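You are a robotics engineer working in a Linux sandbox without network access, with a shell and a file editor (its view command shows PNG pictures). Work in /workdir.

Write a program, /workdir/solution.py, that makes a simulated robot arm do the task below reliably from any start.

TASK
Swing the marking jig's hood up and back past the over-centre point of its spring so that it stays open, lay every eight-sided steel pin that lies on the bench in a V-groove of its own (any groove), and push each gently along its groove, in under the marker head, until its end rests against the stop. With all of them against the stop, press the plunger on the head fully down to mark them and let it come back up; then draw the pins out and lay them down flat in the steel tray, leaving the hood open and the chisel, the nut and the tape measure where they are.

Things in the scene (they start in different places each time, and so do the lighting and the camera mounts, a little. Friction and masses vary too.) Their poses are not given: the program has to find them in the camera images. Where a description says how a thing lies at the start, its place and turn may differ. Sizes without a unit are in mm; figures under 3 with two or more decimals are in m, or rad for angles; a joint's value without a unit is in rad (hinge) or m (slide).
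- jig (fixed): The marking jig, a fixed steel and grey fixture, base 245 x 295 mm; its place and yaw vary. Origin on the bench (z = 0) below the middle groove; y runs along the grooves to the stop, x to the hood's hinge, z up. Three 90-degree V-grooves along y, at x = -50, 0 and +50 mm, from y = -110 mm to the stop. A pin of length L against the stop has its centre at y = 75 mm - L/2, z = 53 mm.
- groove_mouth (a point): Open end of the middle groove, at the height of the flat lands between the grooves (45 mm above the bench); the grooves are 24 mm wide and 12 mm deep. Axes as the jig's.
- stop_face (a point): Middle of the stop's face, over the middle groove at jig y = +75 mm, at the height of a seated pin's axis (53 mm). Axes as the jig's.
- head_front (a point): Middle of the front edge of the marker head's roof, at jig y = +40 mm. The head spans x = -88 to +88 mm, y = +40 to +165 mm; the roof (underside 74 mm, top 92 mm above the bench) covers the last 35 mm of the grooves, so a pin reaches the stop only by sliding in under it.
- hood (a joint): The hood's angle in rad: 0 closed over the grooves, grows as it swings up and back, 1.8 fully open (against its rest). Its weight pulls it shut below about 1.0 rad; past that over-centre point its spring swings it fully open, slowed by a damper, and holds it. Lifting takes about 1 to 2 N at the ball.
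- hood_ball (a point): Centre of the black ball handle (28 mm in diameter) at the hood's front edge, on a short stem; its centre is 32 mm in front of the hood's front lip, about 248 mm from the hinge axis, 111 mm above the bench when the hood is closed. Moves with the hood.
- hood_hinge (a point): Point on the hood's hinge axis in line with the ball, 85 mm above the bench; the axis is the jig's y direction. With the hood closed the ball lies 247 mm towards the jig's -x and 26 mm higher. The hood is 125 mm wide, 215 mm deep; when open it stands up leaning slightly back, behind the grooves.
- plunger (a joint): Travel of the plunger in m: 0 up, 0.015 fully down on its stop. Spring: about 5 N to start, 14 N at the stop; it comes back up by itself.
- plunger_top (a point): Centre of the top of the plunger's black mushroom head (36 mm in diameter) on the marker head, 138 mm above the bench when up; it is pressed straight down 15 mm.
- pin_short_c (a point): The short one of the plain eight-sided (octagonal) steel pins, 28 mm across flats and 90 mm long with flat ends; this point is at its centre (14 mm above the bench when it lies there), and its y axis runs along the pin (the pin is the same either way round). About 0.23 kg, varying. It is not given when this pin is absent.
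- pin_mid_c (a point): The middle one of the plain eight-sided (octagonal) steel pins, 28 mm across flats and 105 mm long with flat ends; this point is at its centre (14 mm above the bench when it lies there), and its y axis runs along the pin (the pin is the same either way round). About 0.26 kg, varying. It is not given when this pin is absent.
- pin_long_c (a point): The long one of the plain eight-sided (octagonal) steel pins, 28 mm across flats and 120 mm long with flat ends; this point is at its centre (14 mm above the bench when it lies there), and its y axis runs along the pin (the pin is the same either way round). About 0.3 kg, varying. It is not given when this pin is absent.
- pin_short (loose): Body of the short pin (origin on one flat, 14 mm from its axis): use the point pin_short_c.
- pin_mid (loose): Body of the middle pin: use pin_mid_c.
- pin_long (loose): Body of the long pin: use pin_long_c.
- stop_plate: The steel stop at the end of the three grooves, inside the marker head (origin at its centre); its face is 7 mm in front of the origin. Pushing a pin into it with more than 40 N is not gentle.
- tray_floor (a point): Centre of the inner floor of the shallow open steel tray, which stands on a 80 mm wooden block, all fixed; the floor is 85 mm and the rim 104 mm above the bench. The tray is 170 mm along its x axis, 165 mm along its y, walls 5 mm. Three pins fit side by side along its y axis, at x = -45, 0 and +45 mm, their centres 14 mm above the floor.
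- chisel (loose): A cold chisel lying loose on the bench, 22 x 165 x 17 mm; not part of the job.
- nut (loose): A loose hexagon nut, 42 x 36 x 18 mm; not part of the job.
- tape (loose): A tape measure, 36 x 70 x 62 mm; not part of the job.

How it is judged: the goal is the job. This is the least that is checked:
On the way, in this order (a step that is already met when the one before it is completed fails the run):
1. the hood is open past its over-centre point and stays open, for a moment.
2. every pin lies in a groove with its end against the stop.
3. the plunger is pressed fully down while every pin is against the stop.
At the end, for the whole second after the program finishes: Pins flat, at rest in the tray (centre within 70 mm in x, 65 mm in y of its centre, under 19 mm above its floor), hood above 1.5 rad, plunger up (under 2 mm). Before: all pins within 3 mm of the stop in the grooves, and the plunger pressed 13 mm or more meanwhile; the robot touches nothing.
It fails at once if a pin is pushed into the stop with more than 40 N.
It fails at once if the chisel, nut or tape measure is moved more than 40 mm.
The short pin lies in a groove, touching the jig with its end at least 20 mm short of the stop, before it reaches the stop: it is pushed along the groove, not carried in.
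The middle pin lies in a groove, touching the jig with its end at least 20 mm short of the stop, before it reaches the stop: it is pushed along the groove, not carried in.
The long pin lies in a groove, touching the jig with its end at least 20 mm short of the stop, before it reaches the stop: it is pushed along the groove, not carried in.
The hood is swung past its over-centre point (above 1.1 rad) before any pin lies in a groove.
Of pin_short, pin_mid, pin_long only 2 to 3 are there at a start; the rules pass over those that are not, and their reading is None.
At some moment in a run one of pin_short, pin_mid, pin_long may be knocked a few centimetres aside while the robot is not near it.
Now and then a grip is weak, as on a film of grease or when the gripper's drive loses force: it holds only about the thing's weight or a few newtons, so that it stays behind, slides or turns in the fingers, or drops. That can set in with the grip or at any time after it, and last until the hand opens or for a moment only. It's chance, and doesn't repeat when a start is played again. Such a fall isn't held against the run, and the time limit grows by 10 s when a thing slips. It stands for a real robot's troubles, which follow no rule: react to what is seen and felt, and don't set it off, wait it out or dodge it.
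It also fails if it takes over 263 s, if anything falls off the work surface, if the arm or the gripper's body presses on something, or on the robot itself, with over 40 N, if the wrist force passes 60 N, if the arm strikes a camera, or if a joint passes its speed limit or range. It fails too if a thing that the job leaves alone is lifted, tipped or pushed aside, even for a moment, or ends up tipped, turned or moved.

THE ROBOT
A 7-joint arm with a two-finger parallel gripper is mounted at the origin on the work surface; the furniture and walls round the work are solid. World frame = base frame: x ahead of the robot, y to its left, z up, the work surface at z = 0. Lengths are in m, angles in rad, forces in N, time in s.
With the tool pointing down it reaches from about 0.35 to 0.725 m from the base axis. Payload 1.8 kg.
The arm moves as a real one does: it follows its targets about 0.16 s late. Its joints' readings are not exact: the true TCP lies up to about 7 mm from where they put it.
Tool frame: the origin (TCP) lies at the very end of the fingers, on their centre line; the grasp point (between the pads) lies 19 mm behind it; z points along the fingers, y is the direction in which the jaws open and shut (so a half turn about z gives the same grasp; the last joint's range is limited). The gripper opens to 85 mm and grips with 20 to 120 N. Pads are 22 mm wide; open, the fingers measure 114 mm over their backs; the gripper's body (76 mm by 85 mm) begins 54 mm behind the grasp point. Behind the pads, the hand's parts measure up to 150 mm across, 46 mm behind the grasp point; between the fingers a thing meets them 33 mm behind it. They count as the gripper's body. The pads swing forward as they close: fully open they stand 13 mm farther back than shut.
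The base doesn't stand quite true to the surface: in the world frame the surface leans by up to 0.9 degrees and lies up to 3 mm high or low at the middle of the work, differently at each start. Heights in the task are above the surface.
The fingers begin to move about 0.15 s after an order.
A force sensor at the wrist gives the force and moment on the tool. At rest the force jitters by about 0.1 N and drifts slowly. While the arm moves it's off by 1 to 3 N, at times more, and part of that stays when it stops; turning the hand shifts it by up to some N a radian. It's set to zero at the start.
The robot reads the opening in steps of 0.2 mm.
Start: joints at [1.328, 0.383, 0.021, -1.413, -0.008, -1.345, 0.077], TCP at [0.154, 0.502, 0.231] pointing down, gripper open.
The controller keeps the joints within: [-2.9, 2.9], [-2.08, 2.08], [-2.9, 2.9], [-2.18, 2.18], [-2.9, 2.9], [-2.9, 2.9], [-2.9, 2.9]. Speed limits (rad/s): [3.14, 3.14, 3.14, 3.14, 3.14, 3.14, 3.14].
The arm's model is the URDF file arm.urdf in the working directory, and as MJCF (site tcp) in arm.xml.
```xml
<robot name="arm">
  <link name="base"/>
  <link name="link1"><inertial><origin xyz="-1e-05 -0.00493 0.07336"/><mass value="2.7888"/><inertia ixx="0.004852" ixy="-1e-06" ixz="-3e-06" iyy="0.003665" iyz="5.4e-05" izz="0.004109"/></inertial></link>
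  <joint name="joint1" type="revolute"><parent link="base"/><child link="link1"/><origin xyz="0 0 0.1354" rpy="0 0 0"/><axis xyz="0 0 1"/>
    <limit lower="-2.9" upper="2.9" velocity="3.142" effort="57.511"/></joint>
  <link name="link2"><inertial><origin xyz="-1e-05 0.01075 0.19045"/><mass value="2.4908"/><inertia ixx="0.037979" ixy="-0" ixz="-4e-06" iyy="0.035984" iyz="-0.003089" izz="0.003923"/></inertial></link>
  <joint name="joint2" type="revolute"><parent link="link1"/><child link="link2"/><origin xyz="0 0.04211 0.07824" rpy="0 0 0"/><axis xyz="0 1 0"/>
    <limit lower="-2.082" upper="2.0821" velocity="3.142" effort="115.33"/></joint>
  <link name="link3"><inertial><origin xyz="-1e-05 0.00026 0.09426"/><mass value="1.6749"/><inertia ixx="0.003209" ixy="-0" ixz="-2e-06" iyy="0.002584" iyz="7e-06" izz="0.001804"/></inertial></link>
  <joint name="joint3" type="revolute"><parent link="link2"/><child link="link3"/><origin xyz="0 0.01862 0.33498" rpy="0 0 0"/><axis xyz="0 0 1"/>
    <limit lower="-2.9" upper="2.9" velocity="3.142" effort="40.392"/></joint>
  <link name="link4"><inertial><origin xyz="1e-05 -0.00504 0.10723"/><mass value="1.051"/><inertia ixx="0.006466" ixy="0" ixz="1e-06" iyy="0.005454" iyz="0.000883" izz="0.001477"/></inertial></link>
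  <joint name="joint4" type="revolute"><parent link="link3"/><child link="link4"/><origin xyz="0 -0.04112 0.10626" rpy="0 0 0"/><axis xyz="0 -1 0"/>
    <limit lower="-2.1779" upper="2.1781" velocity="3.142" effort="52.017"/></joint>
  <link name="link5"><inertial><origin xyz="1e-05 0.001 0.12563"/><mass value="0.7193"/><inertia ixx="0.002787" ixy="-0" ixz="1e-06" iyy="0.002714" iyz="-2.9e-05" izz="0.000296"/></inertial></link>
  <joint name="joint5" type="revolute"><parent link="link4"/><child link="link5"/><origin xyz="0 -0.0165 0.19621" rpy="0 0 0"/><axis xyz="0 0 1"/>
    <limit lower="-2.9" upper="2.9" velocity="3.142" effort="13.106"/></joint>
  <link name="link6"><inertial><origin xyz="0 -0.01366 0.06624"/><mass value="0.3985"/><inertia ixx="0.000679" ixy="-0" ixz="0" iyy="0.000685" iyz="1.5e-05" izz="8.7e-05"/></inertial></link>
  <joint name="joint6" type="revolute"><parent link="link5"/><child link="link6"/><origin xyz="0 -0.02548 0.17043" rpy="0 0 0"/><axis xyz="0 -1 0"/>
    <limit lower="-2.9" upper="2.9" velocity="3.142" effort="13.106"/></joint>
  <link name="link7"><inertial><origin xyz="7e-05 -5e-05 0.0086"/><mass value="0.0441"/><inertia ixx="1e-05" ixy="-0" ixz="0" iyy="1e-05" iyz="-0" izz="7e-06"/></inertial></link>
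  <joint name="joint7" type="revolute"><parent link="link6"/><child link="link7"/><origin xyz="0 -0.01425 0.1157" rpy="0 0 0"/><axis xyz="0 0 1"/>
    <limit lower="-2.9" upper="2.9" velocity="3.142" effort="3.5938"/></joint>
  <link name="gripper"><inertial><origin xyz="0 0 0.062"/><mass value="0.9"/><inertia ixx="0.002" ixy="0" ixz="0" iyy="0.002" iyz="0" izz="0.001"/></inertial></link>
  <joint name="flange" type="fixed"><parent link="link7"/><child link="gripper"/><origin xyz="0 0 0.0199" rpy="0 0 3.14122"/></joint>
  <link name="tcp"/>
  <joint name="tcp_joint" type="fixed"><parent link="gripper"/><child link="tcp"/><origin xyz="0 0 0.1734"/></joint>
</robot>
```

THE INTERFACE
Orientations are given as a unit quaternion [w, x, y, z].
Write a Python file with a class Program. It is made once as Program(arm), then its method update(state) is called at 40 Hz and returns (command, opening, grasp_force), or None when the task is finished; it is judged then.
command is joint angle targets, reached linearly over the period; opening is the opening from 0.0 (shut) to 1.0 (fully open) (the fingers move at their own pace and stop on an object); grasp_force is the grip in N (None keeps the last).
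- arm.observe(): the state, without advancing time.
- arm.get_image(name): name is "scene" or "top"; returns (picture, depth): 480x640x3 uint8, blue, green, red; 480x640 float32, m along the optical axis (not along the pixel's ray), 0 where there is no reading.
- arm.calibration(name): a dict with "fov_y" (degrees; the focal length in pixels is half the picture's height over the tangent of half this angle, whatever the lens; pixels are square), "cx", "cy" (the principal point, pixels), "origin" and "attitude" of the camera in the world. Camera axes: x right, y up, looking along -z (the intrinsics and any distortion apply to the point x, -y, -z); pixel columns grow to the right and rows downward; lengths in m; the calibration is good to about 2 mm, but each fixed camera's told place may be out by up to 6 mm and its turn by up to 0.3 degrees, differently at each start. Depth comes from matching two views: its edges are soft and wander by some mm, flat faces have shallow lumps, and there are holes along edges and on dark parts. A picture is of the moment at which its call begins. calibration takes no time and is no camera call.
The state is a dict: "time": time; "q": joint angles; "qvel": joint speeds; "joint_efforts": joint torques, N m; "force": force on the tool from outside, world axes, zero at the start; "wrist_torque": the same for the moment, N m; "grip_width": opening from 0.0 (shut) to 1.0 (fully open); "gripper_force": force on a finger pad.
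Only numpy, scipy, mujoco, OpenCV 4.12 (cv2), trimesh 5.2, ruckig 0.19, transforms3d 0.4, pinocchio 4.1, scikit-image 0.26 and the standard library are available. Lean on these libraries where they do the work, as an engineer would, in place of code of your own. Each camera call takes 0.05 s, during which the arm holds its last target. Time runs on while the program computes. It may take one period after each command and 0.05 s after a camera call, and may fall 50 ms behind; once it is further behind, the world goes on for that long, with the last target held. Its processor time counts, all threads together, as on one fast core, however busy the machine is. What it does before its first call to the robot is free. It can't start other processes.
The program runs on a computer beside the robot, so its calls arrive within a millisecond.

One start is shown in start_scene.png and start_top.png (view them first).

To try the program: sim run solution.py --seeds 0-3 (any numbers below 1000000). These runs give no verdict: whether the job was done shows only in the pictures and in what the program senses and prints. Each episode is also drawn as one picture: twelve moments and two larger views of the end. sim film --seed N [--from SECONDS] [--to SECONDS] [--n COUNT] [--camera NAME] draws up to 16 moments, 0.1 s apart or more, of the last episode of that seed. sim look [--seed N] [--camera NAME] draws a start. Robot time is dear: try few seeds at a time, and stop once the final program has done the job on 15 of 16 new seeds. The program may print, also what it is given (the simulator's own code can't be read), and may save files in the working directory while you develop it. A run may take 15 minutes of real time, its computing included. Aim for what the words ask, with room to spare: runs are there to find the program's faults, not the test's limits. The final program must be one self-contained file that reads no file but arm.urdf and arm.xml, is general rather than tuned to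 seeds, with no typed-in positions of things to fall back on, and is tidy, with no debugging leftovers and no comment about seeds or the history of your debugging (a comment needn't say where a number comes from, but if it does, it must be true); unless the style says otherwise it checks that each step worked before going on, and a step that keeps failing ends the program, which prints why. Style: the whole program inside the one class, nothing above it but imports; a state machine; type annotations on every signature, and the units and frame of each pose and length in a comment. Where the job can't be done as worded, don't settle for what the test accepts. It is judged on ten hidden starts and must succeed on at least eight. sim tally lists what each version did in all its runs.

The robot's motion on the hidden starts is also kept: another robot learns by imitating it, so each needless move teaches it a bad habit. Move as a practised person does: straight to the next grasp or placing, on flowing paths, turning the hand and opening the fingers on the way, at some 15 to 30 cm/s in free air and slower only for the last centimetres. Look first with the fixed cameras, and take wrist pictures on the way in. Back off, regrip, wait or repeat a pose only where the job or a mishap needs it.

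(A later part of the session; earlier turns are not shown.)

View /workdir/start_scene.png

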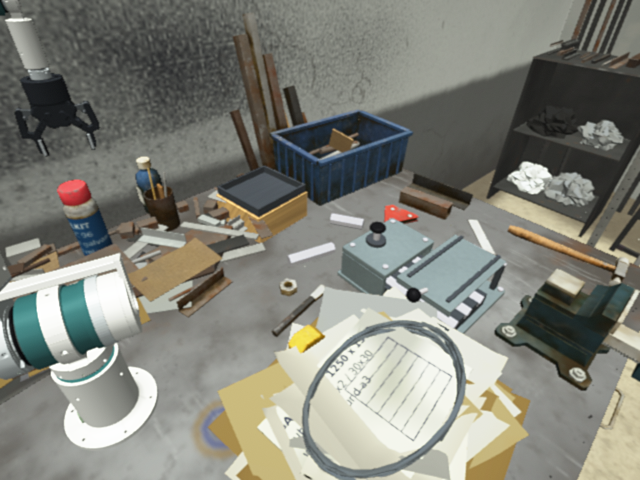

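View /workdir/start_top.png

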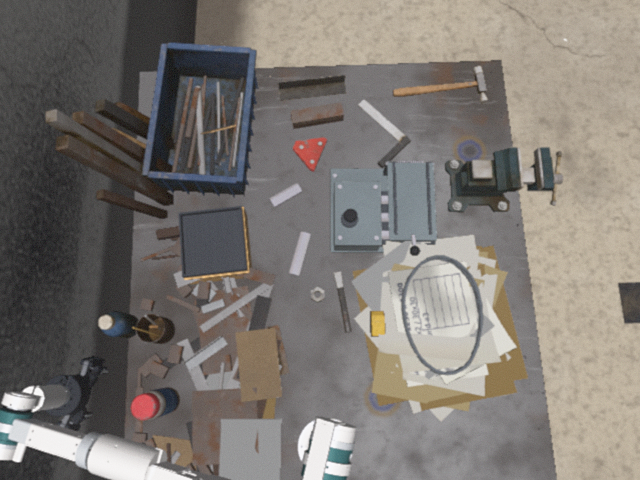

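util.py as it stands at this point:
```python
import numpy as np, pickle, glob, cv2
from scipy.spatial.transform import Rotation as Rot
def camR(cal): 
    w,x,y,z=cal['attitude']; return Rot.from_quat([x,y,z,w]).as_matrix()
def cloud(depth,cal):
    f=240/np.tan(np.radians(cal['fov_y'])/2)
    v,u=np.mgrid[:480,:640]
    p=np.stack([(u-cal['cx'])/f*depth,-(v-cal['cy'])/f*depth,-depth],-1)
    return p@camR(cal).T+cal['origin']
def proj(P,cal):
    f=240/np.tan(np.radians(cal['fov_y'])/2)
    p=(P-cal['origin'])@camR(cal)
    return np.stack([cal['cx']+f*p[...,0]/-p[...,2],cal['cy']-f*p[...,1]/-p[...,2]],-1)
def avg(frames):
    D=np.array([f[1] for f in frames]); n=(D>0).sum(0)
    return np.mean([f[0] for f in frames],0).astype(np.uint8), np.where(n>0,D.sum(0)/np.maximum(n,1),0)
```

```bash
cd /workdir; python - <<'E'
from util import *
T=[]
for s in (2,6,21,1,18,10):
    d=pickle.load(open(f'data/s{s}.pkl','rb')); row=[]
    for c in ('top','scene'):
        im,D=avg(d[c]); u,v=proj(np.array([.37,.17,.02]),d[c+'_cal']).astype(int); P=cloud(D,d[c+'_cal'])
        h=cv2.applyColorMap(np.clip((P[...,2]+.01)/.1*255,0,255).astype(np.uint8),cv2.COLORMAP_TURBO); h[D==0]=0
        for a in (np.clip(im*1.25,0,255).astype(np.uint8),h):
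            a=cv2.resize(a[v-28:v+28,u-40:u+40],None,fx=6,fy=6,interpolation=cv2.INTER_NEAREST); cv2.putText(a,str(s),(5,25),0,1,(0,255,255),2); row.append(a)
    T.append(np.hstack(row))
cv2.imwrite('m.png',np.vstack(T))
for s in range(12):
    d=pickle.load(open(f'data/s{s}.pkl','rb')); o=''
    for c in ('top','scene'):
        im,D=avg(d[c]); P=cloud(D,d[c+'_cal'])[D>0]
        P=P[(P[:,0]>.1)&(P[:,0]<.85)&(abs(P[:,1]+.1)<.4)&(abs(P[:,2])<.025)]
        A=np.c_[P[:,0]-.5,P[:,1],np.ones(len(P))]; w=np.ones(len(P),bool)
        for t in (.012,.008,.005,.004,.004,.004):
            k=np.linalg.lstsq(A[w],P[w,2],rcond=None)[0]; r=P[:,2]-A@k; w=abs(r)<t
        o+=f' {c} tilt {np.degrees(k[:2]).round(2)} z {k[2]*1e3:.1f} rms {r[w].std()*1e3:.1f}'
    print(s,o)
E
```

View /workdir/m.png

```text
0  top tilt [-0.03  0.56] z 0.5 rms 1.8 scene tilt [-0.22  0.73] z 5.8 rms 1.1
1  top tilt [-0.76  0.17] z -7.6 rms 1.8 scene tilt [-0.68  0.16] z -1.2 rms 1.1
2  top tilt [0.23 0.69] z -0.5 rms 1.8 scene tilt [0.25 0.88] z -1.5 rms 1.2
3  top tilt [0.77 0.08] z 1.1 rms 1.8 scene tilt [0.99 0.12] z -4.8 rms 1.2
4  top tilt [-0.65 -0.09] z -4.4 rms 1.8 scene tilt [-0.62 -0.21] z 2.8 rms 1.1
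5  top tilt [0.04 0.79] z -6.7 rms 1.8 scene tilt [-0.12  0.62] z -2.8 rms 1.2
6  top tilt [-0.52 -0.  ] z 1.8 rms 1.8 scene tilt [-0.45  0.29] z 6.8 rms 1.2
7  top tilt [0.58 0.67] z -1.5 rms 1.8 scene tilt [0.31 0.78] z -1.1 rms 1.2
8  top tilt [-0.34 -0.06] z 2.1 rms 1.8 scene tilt [-0.18 -0.21] z -0.6 rms 1.2
9  top tilt [-0.53 -0.4 ] z 1.9 rms 1.9 scene tilt [-0.51 -0.07] z 1.2 rms 1.2
10  top tilt [-0.55  0.66] z -6.8 rms 1.9 scene tilt [-0.51  0.48] z 3.6 rms 1.2
11  top tilt [ 0.1  -0.27] z -6.7 rms 1.8 scene tilt [ 0.15 -0.36] z -5.8 rms 1.3
```

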